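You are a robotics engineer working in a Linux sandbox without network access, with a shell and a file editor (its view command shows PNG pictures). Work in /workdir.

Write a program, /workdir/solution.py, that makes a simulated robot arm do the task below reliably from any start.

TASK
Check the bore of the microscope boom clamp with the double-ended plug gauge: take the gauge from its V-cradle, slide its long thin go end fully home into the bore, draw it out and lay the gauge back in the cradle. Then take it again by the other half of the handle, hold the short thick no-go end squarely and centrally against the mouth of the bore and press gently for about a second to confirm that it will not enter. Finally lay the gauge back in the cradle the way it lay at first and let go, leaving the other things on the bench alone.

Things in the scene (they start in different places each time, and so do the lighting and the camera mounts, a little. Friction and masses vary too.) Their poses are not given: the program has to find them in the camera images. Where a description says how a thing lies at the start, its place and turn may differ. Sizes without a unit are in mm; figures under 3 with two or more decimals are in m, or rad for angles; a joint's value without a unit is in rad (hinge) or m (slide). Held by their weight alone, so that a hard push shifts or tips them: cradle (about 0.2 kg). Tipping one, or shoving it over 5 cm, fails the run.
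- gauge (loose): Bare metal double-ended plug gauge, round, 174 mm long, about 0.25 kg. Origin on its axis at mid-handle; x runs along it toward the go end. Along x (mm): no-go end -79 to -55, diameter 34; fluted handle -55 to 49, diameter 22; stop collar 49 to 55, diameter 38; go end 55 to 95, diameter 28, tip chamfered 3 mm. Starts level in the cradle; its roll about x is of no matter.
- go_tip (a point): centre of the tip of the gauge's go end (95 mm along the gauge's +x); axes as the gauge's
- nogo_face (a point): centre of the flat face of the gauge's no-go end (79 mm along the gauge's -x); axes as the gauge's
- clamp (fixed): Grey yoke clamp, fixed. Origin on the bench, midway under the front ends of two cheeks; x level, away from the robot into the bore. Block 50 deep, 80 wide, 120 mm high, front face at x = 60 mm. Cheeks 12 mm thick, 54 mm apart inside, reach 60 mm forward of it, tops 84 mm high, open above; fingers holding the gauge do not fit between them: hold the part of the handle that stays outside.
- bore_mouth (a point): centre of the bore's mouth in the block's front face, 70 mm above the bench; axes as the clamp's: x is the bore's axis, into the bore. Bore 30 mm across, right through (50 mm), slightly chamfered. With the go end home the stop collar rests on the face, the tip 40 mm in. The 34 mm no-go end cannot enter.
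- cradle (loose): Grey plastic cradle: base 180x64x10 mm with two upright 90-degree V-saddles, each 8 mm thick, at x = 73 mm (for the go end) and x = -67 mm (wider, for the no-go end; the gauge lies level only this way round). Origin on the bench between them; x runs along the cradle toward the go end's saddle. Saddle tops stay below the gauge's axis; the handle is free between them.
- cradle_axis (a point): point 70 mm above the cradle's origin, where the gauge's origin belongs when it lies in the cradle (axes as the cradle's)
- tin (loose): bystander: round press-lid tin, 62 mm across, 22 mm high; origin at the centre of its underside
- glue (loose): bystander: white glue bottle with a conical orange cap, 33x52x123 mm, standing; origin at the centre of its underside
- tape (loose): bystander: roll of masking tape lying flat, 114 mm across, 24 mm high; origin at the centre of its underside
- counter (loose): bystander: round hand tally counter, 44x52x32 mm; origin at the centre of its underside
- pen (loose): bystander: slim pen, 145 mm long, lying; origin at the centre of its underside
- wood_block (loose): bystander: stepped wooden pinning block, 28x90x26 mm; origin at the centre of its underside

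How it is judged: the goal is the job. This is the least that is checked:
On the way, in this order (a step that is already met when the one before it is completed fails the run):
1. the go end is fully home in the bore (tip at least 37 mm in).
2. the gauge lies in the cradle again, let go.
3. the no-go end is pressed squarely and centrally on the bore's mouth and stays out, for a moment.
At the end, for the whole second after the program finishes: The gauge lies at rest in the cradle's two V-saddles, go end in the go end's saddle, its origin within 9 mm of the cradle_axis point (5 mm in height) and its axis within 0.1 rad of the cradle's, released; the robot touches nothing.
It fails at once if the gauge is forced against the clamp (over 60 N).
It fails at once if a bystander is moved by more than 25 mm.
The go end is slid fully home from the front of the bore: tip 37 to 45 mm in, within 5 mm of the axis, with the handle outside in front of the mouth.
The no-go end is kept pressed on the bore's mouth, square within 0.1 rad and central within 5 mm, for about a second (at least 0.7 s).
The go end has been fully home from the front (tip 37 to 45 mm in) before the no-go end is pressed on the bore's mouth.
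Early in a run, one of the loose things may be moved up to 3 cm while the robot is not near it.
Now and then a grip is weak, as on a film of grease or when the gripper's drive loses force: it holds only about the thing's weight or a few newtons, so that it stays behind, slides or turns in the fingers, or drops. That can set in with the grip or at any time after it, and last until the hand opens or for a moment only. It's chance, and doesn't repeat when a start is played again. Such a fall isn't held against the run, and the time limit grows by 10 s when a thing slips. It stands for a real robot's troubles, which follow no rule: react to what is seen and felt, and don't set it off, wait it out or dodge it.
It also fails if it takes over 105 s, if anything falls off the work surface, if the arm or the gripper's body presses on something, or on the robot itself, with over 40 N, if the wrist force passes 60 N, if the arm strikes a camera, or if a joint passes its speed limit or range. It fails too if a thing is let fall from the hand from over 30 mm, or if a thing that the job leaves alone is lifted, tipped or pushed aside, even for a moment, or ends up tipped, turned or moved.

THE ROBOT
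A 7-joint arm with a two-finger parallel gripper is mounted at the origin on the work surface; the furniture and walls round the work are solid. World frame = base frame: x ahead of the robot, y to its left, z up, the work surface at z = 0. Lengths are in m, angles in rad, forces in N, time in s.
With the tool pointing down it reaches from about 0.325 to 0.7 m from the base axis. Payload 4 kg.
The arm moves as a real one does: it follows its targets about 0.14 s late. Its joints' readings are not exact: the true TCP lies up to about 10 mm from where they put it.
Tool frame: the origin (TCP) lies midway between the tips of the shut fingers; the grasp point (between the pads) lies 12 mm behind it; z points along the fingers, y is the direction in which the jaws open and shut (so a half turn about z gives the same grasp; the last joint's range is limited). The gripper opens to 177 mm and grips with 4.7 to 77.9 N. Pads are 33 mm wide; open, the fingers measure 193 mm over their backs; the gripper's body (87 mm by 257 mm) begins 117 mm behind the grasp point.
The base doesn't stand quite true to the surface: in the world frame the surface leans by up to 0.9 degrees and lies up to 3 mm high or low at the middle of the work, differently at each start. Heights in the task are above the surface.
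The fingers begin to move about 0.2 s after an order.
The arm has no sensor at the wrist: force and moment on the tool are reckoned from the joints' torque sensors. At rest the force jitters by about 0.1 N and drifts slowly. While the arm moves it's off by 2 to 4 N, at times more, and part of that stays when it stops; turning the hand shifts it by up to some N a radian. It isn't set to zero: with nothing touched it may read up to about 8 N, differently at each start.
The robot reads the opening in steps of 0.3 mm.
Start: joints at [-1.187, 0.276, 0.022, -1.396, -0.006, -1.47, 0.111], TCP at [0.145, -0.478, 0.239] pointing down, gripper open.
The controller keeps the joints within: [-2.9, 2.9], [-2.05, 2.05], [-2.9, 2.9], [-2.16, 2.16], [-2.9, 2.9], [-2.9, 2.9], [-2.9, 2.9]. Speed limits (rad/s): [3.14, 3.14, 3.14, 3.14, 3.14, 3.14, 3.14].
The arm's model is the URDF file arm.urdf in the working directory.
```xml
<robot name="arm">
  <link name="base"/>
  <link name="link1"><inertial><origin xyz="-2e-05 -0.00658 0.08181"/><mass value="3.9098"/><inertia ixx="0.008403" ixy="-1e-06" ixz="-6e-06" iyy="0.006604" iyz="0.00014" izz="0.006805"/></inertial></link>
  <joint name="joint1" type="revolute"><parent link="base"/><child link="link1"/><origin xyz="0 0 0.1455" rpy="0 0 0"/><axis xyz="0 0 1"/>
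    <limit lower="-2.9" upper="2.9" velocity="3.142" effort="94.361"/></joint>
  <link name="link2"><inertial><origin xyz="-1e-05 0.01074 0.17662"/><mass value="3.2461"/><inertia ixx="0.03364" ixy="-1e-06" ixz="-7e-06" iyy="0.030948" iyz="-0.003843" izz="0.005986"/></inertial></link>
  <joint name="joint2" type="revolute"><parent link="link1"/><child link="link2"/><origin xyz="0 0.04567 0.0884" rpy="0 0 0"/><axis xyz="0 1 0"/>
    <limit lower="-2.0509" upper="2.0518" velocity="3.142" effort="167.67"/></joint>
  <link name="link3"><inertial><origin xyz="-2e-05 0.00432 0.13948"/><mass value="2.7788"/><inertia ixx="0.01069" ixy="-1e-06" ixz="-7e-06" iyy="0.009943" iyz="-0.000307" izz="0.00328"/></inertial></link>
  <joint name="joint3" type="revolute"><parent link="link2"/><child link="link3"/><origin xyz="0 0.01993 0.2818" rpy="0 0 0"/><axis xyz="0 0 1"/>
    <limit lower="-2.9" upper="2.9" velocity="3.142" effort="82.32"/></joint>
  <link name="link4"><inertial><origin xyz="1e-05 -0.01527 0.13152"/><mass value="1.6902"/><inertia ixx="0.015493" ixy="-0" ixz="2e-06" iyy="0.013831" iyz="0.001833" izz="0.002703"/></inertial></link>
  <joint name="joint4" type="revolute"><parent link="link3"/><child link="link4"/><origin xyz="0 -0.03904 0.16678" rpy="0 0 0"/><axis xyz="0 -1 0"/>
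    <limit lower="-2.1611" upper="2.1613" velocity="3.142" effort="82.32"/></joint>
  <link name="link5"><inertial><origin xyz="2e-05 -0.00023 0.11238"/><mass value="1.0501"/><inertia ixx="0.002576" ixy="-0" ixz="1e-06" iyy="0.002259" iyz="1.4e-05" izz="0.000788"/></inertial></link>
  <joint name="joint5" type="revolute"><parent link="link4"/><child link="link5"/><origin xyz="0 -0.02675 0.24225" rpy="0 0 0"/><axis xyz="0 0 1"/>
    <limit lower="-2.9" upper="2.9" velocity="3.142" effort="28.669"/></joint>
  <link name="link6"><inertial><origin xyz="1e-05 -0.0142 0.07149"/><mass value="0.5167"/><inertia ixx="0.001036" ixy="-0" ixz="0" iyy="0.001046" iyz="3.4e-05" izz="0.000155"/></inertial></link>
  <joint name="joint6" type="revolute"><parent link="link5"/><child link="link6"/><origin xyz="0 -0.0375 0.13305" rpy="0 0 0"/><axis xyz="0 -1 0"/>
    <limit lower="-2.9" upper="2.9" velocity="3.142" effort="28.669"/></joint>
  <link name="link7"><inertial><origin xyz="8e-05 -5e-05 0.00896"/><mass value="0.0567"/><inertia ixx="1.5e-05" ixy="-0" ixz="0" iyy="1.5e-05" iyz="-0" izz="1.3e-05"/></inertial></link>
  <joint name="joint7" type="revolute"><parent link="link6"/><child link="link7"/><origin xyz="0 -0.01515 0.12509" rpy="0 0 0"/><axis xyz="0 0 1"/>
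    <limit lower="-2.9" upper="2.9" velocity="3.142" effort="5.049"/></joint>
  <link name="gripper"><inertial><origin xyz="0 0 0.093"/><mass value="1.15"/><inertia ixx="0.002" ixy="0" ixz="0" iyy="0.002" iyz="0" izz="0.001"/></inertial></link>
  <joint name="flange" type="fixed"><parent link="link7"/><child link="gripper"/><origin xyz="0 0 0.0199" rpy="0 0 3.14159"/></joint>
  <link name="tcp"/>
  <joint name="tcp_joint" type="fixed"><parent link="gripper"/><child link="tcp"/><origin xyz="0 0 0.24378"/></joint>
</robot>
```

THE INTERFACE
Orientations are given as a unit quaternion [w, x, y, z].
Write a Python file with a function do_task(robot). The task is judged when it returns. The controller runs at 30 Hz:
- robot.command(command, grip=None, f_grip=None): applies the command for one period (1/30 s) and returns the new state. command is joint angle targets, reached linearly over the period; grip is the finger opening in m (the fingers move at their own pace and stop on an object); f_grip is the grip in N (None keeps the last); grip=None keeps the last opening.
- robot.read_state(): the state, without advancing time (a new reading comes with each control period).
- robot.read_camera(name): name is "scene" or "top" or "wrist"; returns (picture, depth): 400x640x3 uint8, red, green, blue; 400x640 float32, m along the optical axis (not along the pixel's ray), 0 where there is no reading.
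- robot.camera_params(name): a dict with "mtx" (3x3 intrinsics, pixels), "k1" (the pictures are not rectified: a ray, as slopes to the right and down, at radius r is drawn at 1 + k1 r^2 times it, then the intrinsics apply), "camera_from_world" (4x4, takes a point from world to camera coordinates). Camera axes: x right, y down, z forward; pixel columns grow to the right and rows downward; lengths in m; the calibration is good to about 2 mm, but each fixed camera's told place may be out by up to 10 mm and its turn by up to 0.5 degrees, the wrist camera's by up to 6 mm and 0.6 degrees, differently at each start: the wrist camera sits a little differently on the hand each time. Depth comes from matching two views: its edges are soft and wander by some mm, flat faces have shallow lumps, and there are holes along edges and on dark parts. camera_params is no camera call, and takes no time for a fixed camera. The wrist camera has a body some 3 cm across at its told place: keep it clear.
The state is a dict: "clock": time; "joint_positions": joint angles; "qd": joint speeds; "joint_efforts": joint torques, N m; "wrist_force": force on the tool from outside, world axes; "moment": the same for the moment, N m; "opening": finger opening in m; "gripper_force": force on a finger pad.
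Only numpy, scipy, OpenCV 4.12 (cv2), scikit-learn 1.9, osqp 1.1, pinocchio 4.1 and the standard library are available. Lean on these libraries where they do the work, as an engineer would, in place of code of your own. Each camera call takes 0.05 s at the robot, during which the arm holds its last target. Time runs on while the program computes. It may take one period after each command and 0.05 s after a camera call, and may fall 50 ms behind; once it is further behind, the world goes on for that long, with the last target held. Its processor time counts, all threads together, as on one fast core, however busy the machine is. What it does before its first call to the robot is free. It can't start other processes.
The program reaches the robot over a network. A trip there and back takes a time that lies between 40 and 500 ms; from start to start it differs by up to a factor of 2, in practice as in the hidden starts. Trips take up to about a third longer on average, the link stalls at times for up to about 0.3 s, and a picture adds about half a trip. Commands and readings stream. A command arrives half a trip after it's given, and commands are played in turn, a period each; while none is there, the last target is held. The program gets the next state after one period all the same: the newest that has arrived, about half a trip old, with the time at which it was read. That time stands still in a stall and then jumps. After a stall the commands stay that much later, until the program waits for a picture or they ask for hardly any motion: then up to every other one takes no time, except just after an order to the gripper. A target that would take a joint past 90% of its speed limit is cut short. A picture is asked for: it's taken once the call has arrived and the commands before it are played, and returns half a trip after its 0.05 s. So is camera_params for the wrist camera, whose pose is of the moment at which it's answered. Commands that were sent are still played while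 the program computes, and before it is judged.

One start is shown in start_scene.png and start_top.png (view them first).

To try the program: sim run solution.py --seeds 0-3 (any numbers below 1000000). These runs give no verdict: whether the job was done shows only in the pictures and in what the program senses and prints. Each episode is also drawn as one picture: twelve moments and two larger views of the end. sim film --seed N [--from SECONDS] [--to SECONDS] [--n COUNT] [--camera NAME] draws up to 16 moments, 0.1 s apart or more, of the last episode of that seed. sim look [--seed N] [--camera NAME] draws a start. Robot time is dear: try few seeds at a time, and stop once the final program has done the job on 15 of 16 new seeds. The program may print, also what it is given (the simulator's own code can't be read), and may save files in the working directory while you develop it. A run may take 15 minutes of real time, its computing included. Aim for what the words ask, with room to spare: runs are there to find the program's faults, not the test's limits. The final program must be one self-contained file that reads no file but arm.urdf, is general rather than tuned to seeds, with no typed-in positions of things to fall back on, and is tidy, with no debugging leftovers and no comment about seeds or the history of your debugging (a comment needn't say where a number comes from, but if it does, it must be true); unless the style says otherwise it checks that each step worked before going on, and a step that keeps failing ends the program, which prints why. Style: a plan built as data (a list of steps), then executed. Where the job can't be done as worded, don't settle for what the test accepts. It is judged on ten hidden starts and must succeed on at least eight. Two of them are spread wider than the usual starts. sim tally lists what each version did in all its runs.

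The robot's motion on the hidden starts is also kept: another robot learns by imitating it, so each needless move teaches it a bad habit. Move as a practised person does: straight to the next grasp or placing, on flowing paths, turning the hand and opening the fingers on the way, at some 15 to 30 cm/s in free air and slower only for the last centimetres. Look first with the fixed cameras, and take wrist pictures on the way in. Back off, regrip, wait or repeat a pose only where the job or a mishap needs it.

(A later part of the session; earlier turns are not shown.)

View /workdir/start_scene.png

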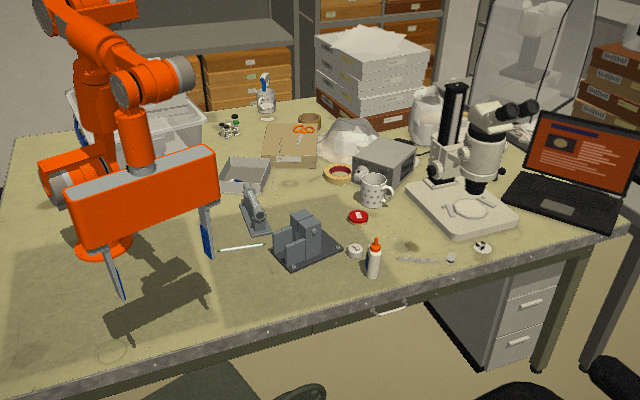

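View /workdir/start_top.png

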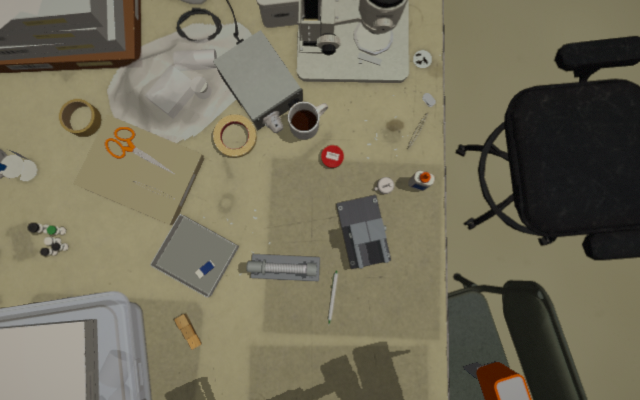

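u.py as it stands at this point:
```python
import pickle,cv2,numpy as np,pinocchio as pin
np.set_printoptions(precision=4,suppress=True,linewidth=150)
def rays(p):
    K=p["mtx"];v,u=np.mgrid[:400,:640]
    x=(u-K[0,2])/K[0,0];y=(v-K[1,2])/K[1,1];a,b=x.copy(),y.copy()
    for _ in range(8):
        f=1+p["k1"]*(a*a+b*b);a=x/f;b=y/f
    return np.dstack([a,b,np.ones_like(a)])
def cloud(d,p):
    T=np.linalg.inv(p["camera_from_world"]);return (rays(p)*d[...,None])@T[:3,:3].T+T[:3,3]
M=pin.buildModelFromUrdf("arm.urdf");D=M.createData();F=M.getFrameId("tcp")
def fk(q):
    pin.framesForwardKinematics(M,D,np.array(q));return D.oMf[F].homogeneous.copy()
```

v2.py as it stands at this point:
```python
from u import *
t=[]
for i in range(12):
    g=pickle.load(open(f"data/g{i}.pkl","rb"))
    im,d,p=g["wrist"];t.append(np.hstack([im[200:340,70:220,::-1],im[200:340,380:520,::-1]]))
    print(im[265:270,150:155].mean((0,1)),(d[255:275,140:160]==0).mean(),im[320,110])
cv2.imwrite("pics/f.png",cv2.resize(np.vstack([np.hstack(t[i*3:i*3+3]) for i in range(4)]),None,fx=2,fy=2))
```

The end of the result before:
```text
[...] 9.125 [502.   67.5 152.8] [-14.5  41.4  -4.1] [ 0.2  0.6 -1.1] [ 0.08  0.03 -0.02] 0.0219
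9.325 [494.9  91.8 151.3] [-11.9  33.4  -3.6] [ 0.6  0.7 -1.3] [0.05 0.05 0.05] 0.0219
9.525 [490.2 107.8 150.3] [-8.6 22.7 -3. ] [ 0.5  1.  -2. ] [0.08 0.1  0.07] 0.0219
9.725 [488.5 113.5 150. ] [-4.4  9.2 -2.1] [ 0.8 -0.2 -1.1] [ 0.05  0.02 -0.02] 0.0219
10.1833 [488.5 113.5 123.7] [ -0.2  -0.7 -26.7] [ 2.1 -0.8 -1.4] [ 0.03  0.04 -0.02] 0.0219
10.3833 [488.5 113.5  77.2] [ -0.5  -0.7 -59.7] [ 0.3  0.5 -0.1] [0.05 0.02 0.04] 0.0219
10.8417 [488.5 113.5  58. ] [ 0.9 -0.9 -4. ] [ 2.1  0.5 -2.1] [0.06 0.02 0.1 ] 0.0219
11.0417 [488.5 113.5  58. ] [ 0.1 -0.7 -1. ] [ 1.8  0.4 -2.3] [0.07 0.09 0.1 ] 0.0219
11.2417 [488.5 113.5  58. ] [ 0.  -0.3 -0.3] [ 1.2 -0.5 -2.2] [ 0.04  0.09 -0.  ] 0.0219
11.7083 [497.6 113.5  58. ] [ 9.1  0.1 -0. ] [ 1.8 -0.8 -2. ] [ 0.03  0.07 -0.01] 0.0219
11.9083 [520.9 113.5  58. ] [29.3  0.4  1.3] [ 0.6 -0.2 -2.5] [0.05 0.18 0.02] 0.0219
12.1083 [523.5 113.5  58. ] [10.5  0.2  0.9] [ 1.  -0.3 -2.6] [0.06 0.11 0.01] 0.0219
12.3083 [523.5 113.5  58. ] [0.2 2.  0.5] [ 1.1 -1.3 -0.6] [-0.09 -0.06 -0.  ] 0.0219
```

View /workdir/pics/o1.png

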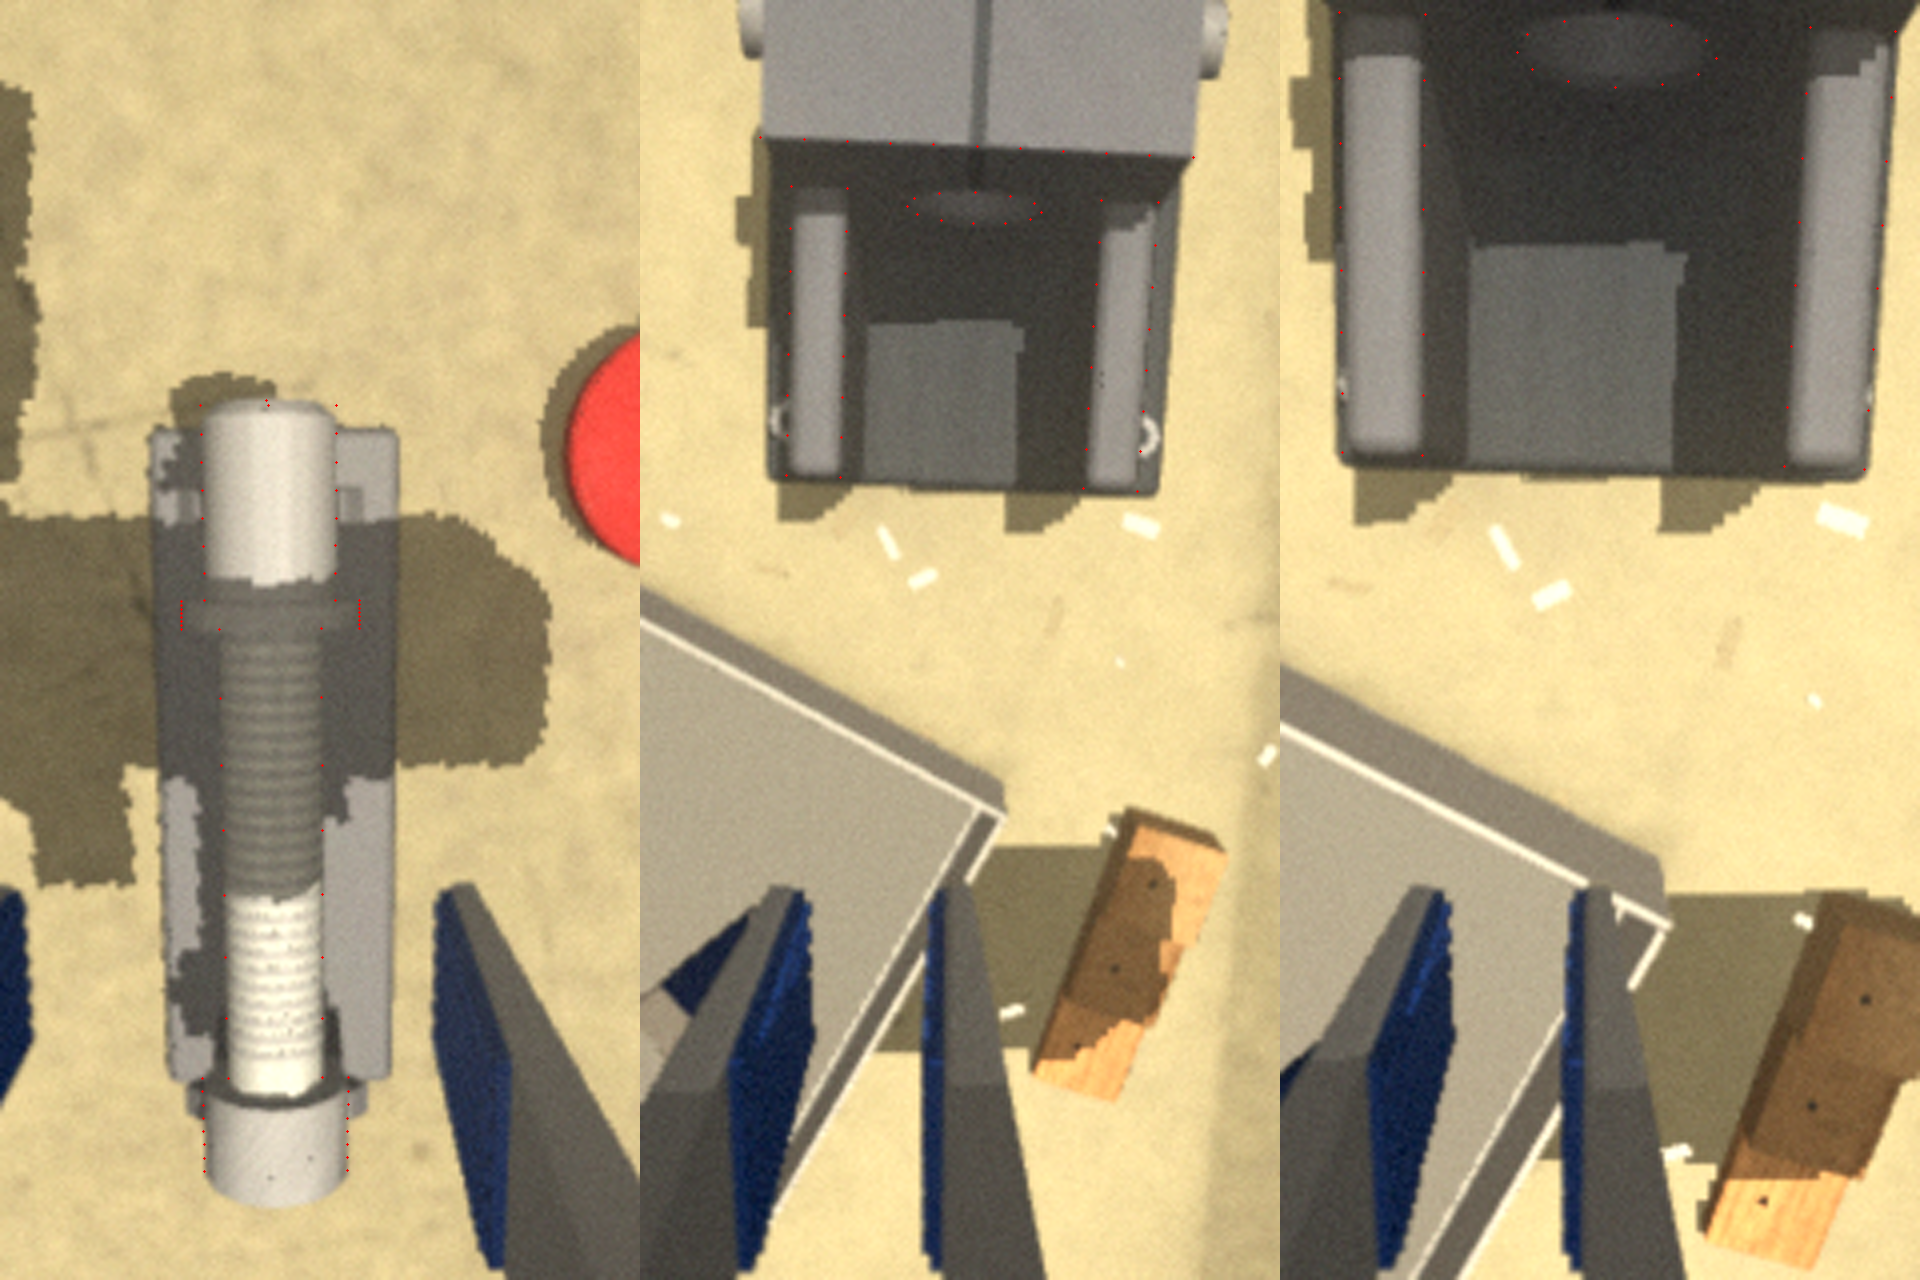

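```bash
cd /workdir; cat > p1.py <<'E'
"""Check the clamp's bore with the double-ended plug gauge.

The top camera finds the gauge and the clamp roughly. The wrist camera then sees the
gauge and its target in the same picture, so most errors of arm and camera cancel.
The last millimetres are felt. The job is the list PLAN at the end of the file.

Lengths are in m. A "frame" is a 4x4 matrix; a "pose" of the hand is the vector
(x, y, z, yaw, pitch, roll), with all angles zero when it points down, camera towards +x.
"""
from collections import deque
from dataclasses import dataclass
from typing import Callable

import cv2
import numpy as np
import pinocchio as pin
from scipy.ndimage import uniform_filter1d
from scipy.optimize import least_squares
from scipy.spatial.transform import Rotation

cv2.setNumThreads(1)
inv, norm = np.linalg.inv, np.linalg.norm

# The things, each in its own frame.
GAUGE = [(-0.079, -0.055, 0.017), (-0.055, 0.049, 0.011),   # (from x, to x, radius)
         (0.049, 0.055, 0.019), (0.055, 0.095, 0.014)]
AXIS_HEIGHT = 0.070     # of the bore, and of the gauge in the cradle
FACE_X = 0.060          # the block's front face in the clamp's frame
HOME_DEPTH = 0.040      # of the go tip when the collar rests on the face

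# The hand.
GRASP_DEPTH = 0.012     # grasp point behind the TCP
PAD_CENTRE = np.array([0.0, 0.0, -0.042])   # midway between the pads, tool frame
OPEN = 0.065
GRIP_FORCE = 45.0

# Motion.
DT = 1 / 30
SPEED = 0.28
ACCELERATION = 0.7
TURN_ARM = 0.14         # a turn of 1 rad counts as a path of this length
CARRY_HEIGHT = 0.160    # of the gauge's axis: clears the clamp and the glue bottle
LOOK_HEIGHT = 0.075     # of the grasp point above a gauge that is to be taken
STAND_OFF = 0.012       # between the gauge's end and the face, before going in
BUMP_FORCE = 18.0

# The search from above.
WORK_AREA = np.array([[0.22, -0.52], [0.78, 0.30]])
CELL = 0.004


class Mishap(Exception):
    """A step did not work."""


@dataclass(frozen=True)
class End:
    """One end of the gauge, and how the gauge is held to use it."""
    sign: int           # +1 if it lies along the gauge's +x
    reach: float        # from the gauge's origin to its face
    grasp_x: float      # where on the handle the fingers go


GO = End(+1, 0.095, -0.030)
NO_GO = End(-1, 0.079, 0.022)


# ---------------------------------------------------------------- geometry

def frame(position=(0, 0, 0), turn=(0, 0, 0)):
    T = np.eye(4)
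    T[:3, :3] = pin.exp3(np.array(turn, float))
    T[:3, 3] = position
    return T


def axis_frame(position, axis):
    """The frame with x along the axis and y level."""
    x = axis / norm(axis)
    y = np.array([-x[1], x[0], 0]) / norm(x[:2])
    T = frame(position)
    T[:3, :3] = np.c_[x, y, np.cross(x, y)]
    return T


def apply(T, points):
    """Transform points, given as the columns of a 3xN array."""
    T = T.astype(points.dtype)
    return T[:3, :3] @ points + T[:3, 3:]


def angle_between(a, b):
    return np.arccos(np.clip(a @ b, -1, 1))


def wrap(angle):
    return (angle + np.pi) % (2 * np.pi) - np.pi


POINT_DOWN = frame(turn=(np.pi, 0, 0))
HALF_TURN = frame(turn=(0, 0, np.pi))


def pose_frame(pose):
    T = frame(pose[:3])
    T[:3, :3] = Rotation.from_euler("ZYX", pose[3:]).as_matrix()
    return T @ POINT_DOWN


def frame_pose(T):
    """The hand's pose, with the yaw that keeps the last joint nearest its middle."""
    yaw, pitch, roll = Rotation.from_matrix((T @ POINT_DOWN)[:3, :3]).as_euler("ZYX")
    bearing = np.arctan2(T[1, 3], T[0, 3])
    return np.r_[T[:3, 3], bearing + wrap(yaw - bearing), pitch, roll]


def raised(pose, height):
    return np.r_[pose[:2], height, pose[3:]]


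def box(*sides):
    """Signed distance to a box, from one (coordinate, low, high) per dimension."""
    gaps = [np.maximum(low - c, c - high) for c, low, high in sides]
    outside = np.sqrt(sum(np.maximum(g, 0) ** 2 for g in gaps))
    return outside + np.minimum(np.maximum.reduce(gaps), 0)


def gauge_distance(x, y, z):
    r = np.hypot(y, z)
    return np.minimum.reduce([box((x, a, b), (r, -radius, radius)) for a, b, radius in GAUGE])


def block_distance(x, y, z):
    block = box((x, FACE_X, 0.110), (y, -0.040, 0.040), (z, -0.1, 0.120))
    return np.maximum(block, 0.015 - np.hypot(y, z - AXIS_HEIGHT))


def clamp_distance(x, y, z):
    cheeks = box((x, 0, 0.080), (abs(y), 0.027, 0.039), (z, -0.1, 0.084))
    return np.minimum(block_distance(x, y, z), cheeks)


# -------------------------------------------------------------- perception

class Camera:
    """A camera's lens: pixels to rays and back."""

    def __init__(self, params):
        self.mtx = np.array(params["mtx"])
        self.k1 = params["k1"]
        self.told = inv(params["camera_from_world"])
        slopes = cv2.initInverseRectificationMap(
            self.mtx, np.array([self.k1, 0, 0, 0]), np.eye(3), np.eye(3), (640, 400), cv2.CV_32FC1)
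        self.rays = np.stack([*slopes, np.ones((400, 640), np.float32)])

    def pixels(self, points):
        slopes = points[:2] / points[2]
        slopes = slopes * (1 + self.k1 * (slopes ** 2).sum(0))
        return np.rint(self.mtx[:2, :2] @ slopes + self.mtx[:2, 2:]).astype(int)


class View:
    """One depth picture, as points in the world."""

    def __init__(self, camera, place, depth):
        self.camera, self.place, self.depth = camera, place, depth
        valid = depth.ravel() > 0
        self.points = apply(place, (camera.rays * depth).reshape(3, -1).compress(valid, axis=1))

    def near(self, T, low, high):
        """The points within a box that is given in the frame T."""
        local = apply(inv(T), self.points)
        inside = (local > np.c_[low]) & (local < np.c_[high])
        return self.points.compress(inside.all(0), axis=1)

    def gauge_support(self, gauge):
        """Share of the gauge's back that is seen where the frame puts it, less the share seen through."""
        xs = np.linspace(-0.074, 0.090, 42)
        radii = np.select([xs <= b for _, b, _ in GAUGE], [r for _, _, r in GAUGE])
        T = inv(self.place) @ gauge
        centres = T[:3, 3:] + T[:3, :1] * xs
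        towards = -centres + T[:3, :1] * (T[:3, 0] @ centres)
        back = centres + radii * towards / norm(towards, axis=0)
        u, v = self.camera.pixels(back)
        inside = (back[2] > 0) & (u >= 0) & (u < 640) & (v >= 0) & (v < 400)
        seen = self.depth[v[inside], u[inside]]
        error = (seen - back[2, inside])[seen > 0]
        return ((abs(error) < 0.002).sum() - (error > 0.006).sum()) / len(xs)


def fit_shape(distance, T, points, free, gates):
    """Move the frame T until the shape's surface meets the points.

    free lists the motions allowed (0-2 shifts, 3-5 turns). Each gate is one round,
    with the points that lie that near the surface. Returns the frame and the share
    of the last round's points that lie on the surface.
    """
    step = 2e-4
    probes = np.c_[np.zeros(3), step * np.eye(3)][:, :, None]
    points = points[:, ::max(1, points.shape[1] // 5000)].astype(float)
    scale = np.array([1, 1, 1, 15, 15, 15])[free] * 0.003

    def motion(values):
        twist = np.zeros(6)
        twist[free] = values
        return frame(twist[:3], twist[3:])

    def residuals(values, local):
        return distance(*apply(motion(values), local))

    def jacobian(values, local):
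        moved = apply(motion(values), local)
        d = distance(*(moved[:, None] + probes))
        normals = (d[1:] - d[0]) / step
        return np.r_[normals, np.cross(moved, normals, axis=0)][free].T

    for gate in gates:
        local = apply(inv(T), points)
        local = local[:, abs(distance(*local)) < gate]
        if local.shape[1] < 60:
            return T, 0.0
        local = local[:, ::max(1, local.shape[1] // (1500 if gate == gates[-1] else 400))]
        result = least_squares(residuals, np.zeros(len(free)), jacobian, args=(local,), loss="cauchy",
                               f_scale=gate / 4, x_scale=scale, max_nfev=10, ftol=1e-3, gtol=None)
        T = T @ inv(motion(result.x))
    return T, np.mean(abs(result.fun) < 0.0015)


def fit_bench(points):
    """The bench as (a, b, c) with z = a x + b y + c."""
    points = points[:, ::max(1, points.shape[1] // 4000)]
    x, y, z = points[:, abs(points[2]) < 0.04]
    design = np.c_[x, y, np.ones_like(x)]
    error = z - np.percentile(z, 35)
    for tolerance in (0.012, 0.006, 0.004, 0.003):
        on = abs(error) < tolerance
        plane = np.linalg.lstsq(design[on], z[on], rcond=None)[0]
        error = z - design @ plane
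    return plane


def above(bench, points):
    return points[2] - bench[0] * points[0] - bench[1] * points[1] - bench[2]


class HeightMap:
    """Heights above the bench on a grid, for finding things by their outline."""

    def __init__(self, points, area):
        self.corner = area[0]
        inside = (points[:2] > area[0][:, None]) & (points[:2] < area[1][:, None])
        points = points.compress(inside.all(0), axis=1)
        self.bench = fit_bench(points)
        heights = np.full(((area[1] - area[0]) / CELL).astype(int) + 2, -1, np.float32)
        cells = ((points[:2] - self.corner[:, None]) / CELL).astype(int)
        np.maximum.at(heights, tuple(cells), above(self.bench, points).astype(np.float32))
        self.heights = np.where(heights < -0.5, cv2.medianBlur(heights, 3), heights)

    def find(self, outlines, height):
        """The best match of the outlines: its frame, at a height above the bench, and its score (1 at best)."""
        masks = [((self.heights > low) & (self.heights < high)).astype(np.float32)
                 for low, high in outlines.bands]
        best = -np.inf
        for yaw, kernels in outlines.kernels:
            score = sum(cv2.filter2D(mask, -1, kernel, borderType=cv2.BORDER_CONSTANT)
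                        for mask, kernel in zip(masks, kernels)) / len(masks)
            if score.max() > best:
                best, best_yaw = score.max(), yaw
                xy = self.corner + (np.array(np.unravel_index(score.argmax(), score.shape)) + 0.5) * CELL
        found = frame((*xy, self.bench @ (*xy, 1) + height), (0, 0, best_yaw))
        return found @ frame((-outlines.centre, 0, 0)), best


class Outlines:
    """A shape's sections at given heights, as matched filters for every turn."""

    def __init__(self, distance, sections, centre, radius):
        self.bands, self.centre = [band for _, band in sections], centre
        steps = np.arange(-round(radius / CELL), round(radius / CELL) + 1) * CELL
        gx, gy = np.meshgrid(steps, steps, indexing="ij")
        self.kernels = []
        for yaw in np.radians(np.arange(0, 360, 10)):
            x = gx * np.cos(yaw) + gy * np.sin(yaw) + centre
            y = gy * np.cos(yaw) - gx * np.sin(yaw)
            kernels = []
            for z, _ in sections:
                d = distance(x, y, np.full_like(x, z))
                body, margin = d <= 0, (d > 0.004) & (d < 0.018)
                kernels.append((body / body.sum() - margin / margin.sum()).astype(np.float32))
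            self.kernels.append((yaw, kernels))


CRADLED_GAUGE = Outlines(gauge_distance, [(0.0, (0.055, 0.100))], 0.008, 0.108)
CLAMP = Outlines(clamp_distance, [(0.110, (0.104, 0.135)), (0.045, (0.060, 0.135))], 0.055, 0.088)


def pad_midpoint(camera, mount, picture, depth, opening):
    """Where the point between the two blue pads appears in the tool frame."""
    rays = (mount[:3, :3].astype(np.float32) @ camera.rays.reshape(3, -1)).reshape(3, 400, 640)
    x, y, z = rays * depth + mount[:3, 3, None, None].astype(np.float32)
    red, green, blue = cv2.split(cv2.GaussianBlur(picture.astype(np.float32), (0, 0), 0.7))
    blueness = blue - (red + green) / 2
    centres = []
    for side in (-1, 1):
        finger = (depth > 0) & (abs(y - side * opening / 2) < 0.012) & (abs(x) < 0.03)
        pad, bare = finger & (abs(z - PAD_CENTRE[2]) < 0.02), finger & (abs(z + 0.102) < 0.012)
        if min(pad.sum(), bare.sum()) < 50:
            raise Mishap("the wrist camera does not see the finger pads")
        mask = (blueness > (np.median(blueness[pad]) + np.median(blueness[bare])) / 2).astype(np.uint8)
        _, labels = cv2.connectedComponents(cv2.morphologyEx(mask, cv2.MORPH_CLOSE, np.ones((3, 3))))
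        mask = labels == np.bincount(labels[pad & (labels > 0)]).argmax()
        u, v = cv2.convexHull(cv2.findNonZero(mask.astype(np.uint8)))[:, 0].T
        face = np.median(y[pad & mask])
        rim = mount[:3, 3:] + rays[:, v, u] * (face - mount[1, 3]) / rays[1, v, u]
        m = cv2.moments(np.float32(rim[::2].T * 1000))
        centres.append([m["m10"] / m["m00"] / 1000, face, m["m01"] / m["m00"] / 1000])
    return np.mean(centres, axis=0)


# ------------------------------------------------------------------ motion

def path_length(poses):
    steps = np.diff(poses, axis=0) * [1, 1, 1, TURN_ARM, TURN_ARM, TURN_ARM]
    return np.r_[0, np.cumsum(norm(steps, axis=1))]


def timed_path(corners, rounding, speed, gentle_start, gentle_end):
    """One pose per period along a line through the corners, each rounded by its own radius.

    Over the first gentle_start and the last gentle_end of the way the speed stays low.
    """
    corners = np.array(corners)
    legs = np.maximum(np.diff(path_length(corners)), 1e-9)
    room = legs / 2
    room[[0, -1]] = legs[[0, -1]] * 0.95
    t = np.linspace(0, 1, 16)[:, None]
    poses = [corners[:1]]
    for i, radius in enumerate(rounding, 1):
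        before, after = (corners[i] + (corners[j] - corners[i]) * min(radius, room[leg]) / legs[leg]
                         for j, leg in ((i - 1, i - 1), (i + 1, i)))
        poses.append((1 - t) ** 2 * before + 2 * t * (1 - t) * corners[i] + t ** 2 * after)
    poses = np.vstack(poses + [corners[-1:]])
    knots = path_length(poses)
    if knots[-1] < 1e-4:
        return corners[-1:]

    def at(lengths):
        return np.array([np.interp(lengths, knots, column) for column in poses.T]).T

    s, ds = np.linspace(0, knots[-1], int(knots[-1] / 0.002) + 5, retstep=True)
    bend = norm(np.gradient(np.gradient(at(s)[:, :3], ds, axis=0), ds, axis=0), axis=1)
    limit = np.minimum(speed, np.sqrt(1.5 * ACCELERATION / (bend + 1e-6)))
    limit[(s < gentle_start) | (s > s[-1] - gentle_end)] = min(speed, 0.05)
    limit[[0, -1]] = 0
    v = np.sqrt((limit ** 2 + 2 * ACCELERATION * abs(s[:, None] - s)).min(axis=1))
    times = np.r_[0, np.cumsum(2 * ds / (v[1:] + v[:-1]))]
    progress = np.interp(np.arange(-DT, times[-1] + 3 * DT, DT), times, s)
    return at(uniform_filter1d(progress, 5, mode="nearest"))


class Arm:
    """Cartesian commands and force readings. The third joint stays where it starts."""

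    MOVING = [0, 1, 3, 4, 5, 6]

    def __init__(self, robot):
        self.model = pin.buildModelFromUrdf("arm.urdf")
        self.data = self.model.createData()
        self.tcp = self.model.getFrameId("tcp")
        self.robot = robot
        self.state = robot.read_state()
        self.joints = np.array(self.state["joint_positions"])
        self.pose = frame_pose(self.hand(self.joints))
        self.forces = deque([self.state["wrist_force"]], maxlen=3)
        self.holding = False

    def hand(self, joints):
        pin.framesForwardKinematics(self.model, self.data, np.array(joints))
        return self.data.oMf[self.tcp].homogeneous.copy()

    def solve(self, pose, joints):
        goal, joints = pose_frame(pose), joints.copy()
        for _ in range(20):
            T = self.hand(joints)
            error = np.r_[goal[:3, 3] - T[:3, 3], pin.log3(goal[:3, :3] @ T[:3, :3].T)]
            if norm(error) < 2e-5:
                if np.all(abs(joints) < self.model.upperPositionLimit - 0.015):
                    return joints
                break
            J = pin.computeFrameJacobian(self.model, self.data, joints, self.tcp, pin.LOCAL_WORLD_ALIGNED)
            joints[self.MOVING] += np.linalg.lstsq(J[:, self.MOVING], error, rcond=1e-4)[0]
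        raise Mishap(f"the pose {pose.round(2)} is out of reach")

    @property
    def force(self):
        return np.mean(self.forces, axis=0)

    @property
    def has_handle(self):
        return 0.017 < self.state["opening"] < 0.026

    def send(self, pose, grip=None, f_grip=None):
        self.joints, self.pose = self.solve(pose, self.joints), np.array(pose)
        self.state = self.robot.command(self.joints, grip, f_grip)
        self.forces.append(self.state["wrist_force"])
        if self.holding and self.state["opening"] < 0.015:
            raise Mishap("the gauge has left the fingers")

    def wait(self, seconds, until=lambda: False):
        for _ in range(round(seconds / DT)):
            if until():
                return
            self.send(self.pose)

    def glide(self, *corners, rounding=None, speed=SPEED, gentle_start=0.0, gentle_end=0.0,
              grip=None, stop=lambda: False):
        """Move through the corners in one sweep, unless stop() ends it or the hand bumps."""
        rounding = rounding or [0.045] * (len(corners) - 1)
        usual = self.force
        for pose in timed_path([self.pose, *corners], rounding, speed, gentle_start, gentle_end):
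            self.send(pose, grip)
            if norm(self.force - usual) > BUMP_FORCE:
                self.send(frame_pose(self.hand(self.state["joint_positions"])))
                raise Mishap("the hand bumped into something")
            if stop():
                return
            usual += 0.01 * (self.force - usual)

    def close(self):
        self.send(self.pose, 0.0, GRIP_FORCE)
        self.wait(1.2, lambda: self.state["gripper_force"] > 0.6 * GRIP_FORCE)
        if not self.has_handle:
            raise Mishap(f"the fingers closed to {self.state['opening'] * 1000:.0f} mm, not on the handle")
        self.holding = True

    def open(self, width=OPEN):
        self.holding = False
        self.send(self.pose, width)
        self.wait(1.0, lambda: self.state["opening"] > min(width - 0.002, 0.028))

E
cat > p2.py <<'E'

class Job:
    def __init__(self, robot):
        self.robot, self.arm = robot, Arm(robot)
        arm=self.arm
        self.wrist=Camera(robot.camera_params("wrist")); self.top=Camera(robot.camera_params("top"))
        self.mount=inv(arm.hand(robot.read_state()["joint_positions"]))@self.wrist.told
        self.mount[:3,3]+=PAD_CENTRE-pad_midpoint(self.wrist,self.mount,*robot.read_camera("wrist"),arm.state["opening"])
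        hm=HeightMap(View(self.top,self.top.told,robot.read_camera("top")[1]).points,WORK_AREA)
        self.gauge,s=hm.find(CRADLED_GAUGE,AXIS_HEIGHT);self.clamp,s2=hm.find(CLAMP,0);print(s,s2)
    def look(self,settle=.2):
        self.arm.wait(settle)
        d=self.robot.read_camera("wrist")[1];s=self.robot.read_state()
        self.H=self.arm.hand(s["joint_positions"]-.07*s["qd"])
        return View(self.wrist,self.H@self.mount,d)
    def grasp(self,end):
        return frame_pose(self.gauge@frame((end.grasp_x,0,-GRASP_DEPTH))@(np.eye(4) if end.sign>0 else HALF_TURN)@POINT_DOWN)
    def see_gauge(self,v,G,gates):
        P=v.near(G,(-.11,-.05,0.0 if gates[0]<.01 else -.008),(.13,.05,.04))
        x,y,z=apply(inv(self.H),P);P=P[:,~((abs(x)<.021)&(abs(y)>.008)&(z<.004))]
        P=P[:,clamp_distance(*apply(inv(self.clamp),P))>.004]
        G,q=fit_shape(gauge_distance,G,P,[0,1,2,4,5],gates);G=axis_frame(G[:3,3],G[:3,0]);print("gauge",desc(G),round(q,2),round(v.gauge_support(G),2),"in hand",desc(inv(self.H@POINT_DOWN)@G));return G
    def see_clamp(self,v,G,gates):
        P=v.near(self.clamp,(-.04,-.08,.03),(.15,.08,.14));P=P[:,gauge_distance(*apply(inv(G),P))>.005]
        self.clamp,q=fit_shape(clamp_distance,self.clamp,P,[0,1,2,3,4,5],gates);print("clamp",desc(self.clamp),round(q,2))
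    def held(self,v):
        G=self.see_gauge(v,self.H@self.inhand,(.008,.003));self.inhand=inv(self.H)@G;return G
    def at_bore(self,end,gap,up=0):
        G=self.clamp@frame((FACE_X-gap-end.reach,0,AXIS_HEIGHT+up))@(np.eye(4) if end.sign>0 else HALF_TURN)
        return frame_pose(G@inv(self.inhand))
def desc(T): return np.r_[T[:3,3]*1000,np.degrees(Rotation.from_matrix(T[:3,:3]).as_euler("ZYX"))].round(1)
def do_task(robot):
    np.set_printoptions(suppress=True,precision=2,linewidth=150)
    j=Job(robot);a=j.arm
    for end in(GO,NO_GO):
        g=j.grasp(end)
        if end is GO: a.glide(raised(g,g[2]+.09),grip=OPEN)
        else: a.glide(raised(a.pose,g[2]+.065),raised(g,g[2]+.065),rounding=[.025])
        v=j.look();j.gauge=j.see_gauge(v,j.gauge,(.03,.012,.003));g=j.grasp(end)
        a.glide(raised(g,g[2]+.04),g,gentle_end=.005);a.close();j.inhand=inv(pose_frame(g))@j.gauge
        a.glide(raised(g,g[2]+.035));j.held(j.look(0))
        over=j.at_bore(end,.03,.09)
        a.glide(raised(a.pose,over[2]),over);v=j.look();j.see_clamp(v,j.held(v),(.03,.012,.003))
        a.glide(j.at_bore(end,.02,.045),j.at_bore(end,STAND_OFF),gentle_end=.005);v=j.look();j.see_clamp(v,j.held(v),(.008,.003))
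        f0=a.force;R=j.clamp[:3,:3];gap=STAND_OFF;home=-HOME_DEPTH if end is GO else 0
        a.glide(j.at_bore(end,.006));gap=.006
        def pr(): print(round(a.state["clock"],2),round(gap*1000,1),(R.T@(a.hand(a.state["joint_positions"])-pose_frame(j.at_bore(end,0)))[:3,3]*1000).round(1),(R.T@(a.state["wrist_force"]-f0)).round(1),(R.T@a.state["moment"]).round(2))
        n=0
        while gap>home-.008 and norm(a.force-f0)<9:
            gap-=DT*(.006 if gap<home+.004 else .015);a.send(j.at_bore(end,gap));n+=1
            if n%4==0:pr()
        for i in range(8):
            a.wait(.133);pr()
            if norm(a.force-f0)>30:break
        v=j.look(0);G=j.held(v);j.see_clamp(v,G,(.008,.003));print("rel",desc(inv(j.clamp)@G))
        a.glide(j.at_bore(end,.006),speed=.04,stop=lambda:False)
        seat=frame_pose(j.gauge@inv(j.inhand))
        a.glide(j.at_bore(end,.014),over,raised(seat,over[2]),raised(seat,seat[2]+.045),rounding=[.008,.045,.045]);j.held(j.look())
        seat=frame_pose(j.gauge@inv(j.inhand))
        a.glide(seat,gentle_end=.008);a.open()
    a.glide(raised(a.pose,a.pose[2]+.07));j.see_gauge(j.look(),j.gauge,(.012,.003))
E
cat > v.py <<'E'
exec(open("p1.py").read())
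import pickle,time
for i in range(12):
    g=pickle.load(open(f"data/g{i}.pkl","rb"));t=time.process_time()
    import u
    c=Camera(g["top"][2]);w=Camera(g["wrist"][2]);t1=time.process_time()
    m=pad_midpoint(w,inv(u.fk(g["s"]["joint_positions"]))@w.told,*g["wrist"][:2],.1774);t2=time.process_time()
    hm=HeightMap(View(c,c.told,g["top"][1]).points,WORK_AREA);a=hm.find(CRADLED_GAUGE,.07);b=hm.find(CLAMP,0)
    print(i,m*1000,*[(round(float(o[1]),2),o[0][:2,3].round(3),round(np.degrees(np.arctan2(o[0][1,0],o[0][0,0])))) for o in(a,b)],np.diff([t,t1,t2,time.process_time()]))
print(abs(w.rays.transpose(1,2,0)-u.rays(g["wrist"][2])).max())
E
python v.py
```

```text
0 [ -1.6756   0.891  -44.4637] (0.89, array([ 0.582, -0.31 ]), 90) (0.89, array([ 0.512, -0.032]), -10) [0.0803 0.0313 0.4693]
1 [ -1.1208  -4.8823 -42.5037] (0.91, array([ 0.593, -0.194]), 80) (0.94, array([0.571, 0.114]), 0) [0.0767 0.0336 0.4577]
2 [ -3.0084   0.2328 -41.2756] (0.9, array([ 0.531, -0.222]), 70) (0.95, array([ 0.5  , -0.024]), 10) [0.0751 0.0241 0.454 ]
3 [  1.5446  -0.7387 -44.5239] (0.79, array([ 0.439, -0.202]), 100) (0.92, array([ 0.504, -0.008]), 10) [0.0729 0.0271 0.4512]
4 [  2.7217  -0.6763 -38.1956] (0.93, array([ 0.474, -0.174]), 90) (0.91, array([0.528, 0.036]), -10) [0.0728 0.0226 0.4587]
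5 [  5.878    0.775  -39.7192] (0.88, array([ 0.474, -0.278]), 90) (0.9, array([0.535, 0.014]), 0) [0.0742 0.0222 0.4518]
6 [  1.354    1.0024 -47.4382] (0.86, array([ 0.557, -0.134]), 80) (0.92, array([ 0.46, -0.32]), -10) [0.0733 0.0266 0.4497]
7 [  0.9519  -2.2931 -43.5374] (0.92, array([ 0.493, -0.198]), 110) (0.92, array([0.551, 0.042]), 0) [0.0724 0.021  0.459 ]
8 [  0.2383  -2.6291 -43.579 ] (0.82, array([ 0.458, -0.254]), 90) (0.91, array([ 0.539, -0.042]), 0) [0.0732 0.0222 0.4644]
9 [  1.5545   1.9439 -43.793 ] (0.82, array([ 0.529, -0.282]), 80) (0.94, array([0.528, 0.016]), 10) [0.0734 0.0299 0.4577]
10 [ -1.6956  -4.598  -39.5439] (0.82, array([ 0.595, -0.194]), 100) (0.92, array([ 0.54 , -0.012]), 10) [0.0721 0.0208 0.4661]
11 [ -3.4151   1.3332 -39.7289] (0.95, array([ 0.558, -0.334]), 90) (0.93, array([ 0.436, -0.096]), 10) [0.0736 0.0231 0.4573]
2.705158760329951e-06
```

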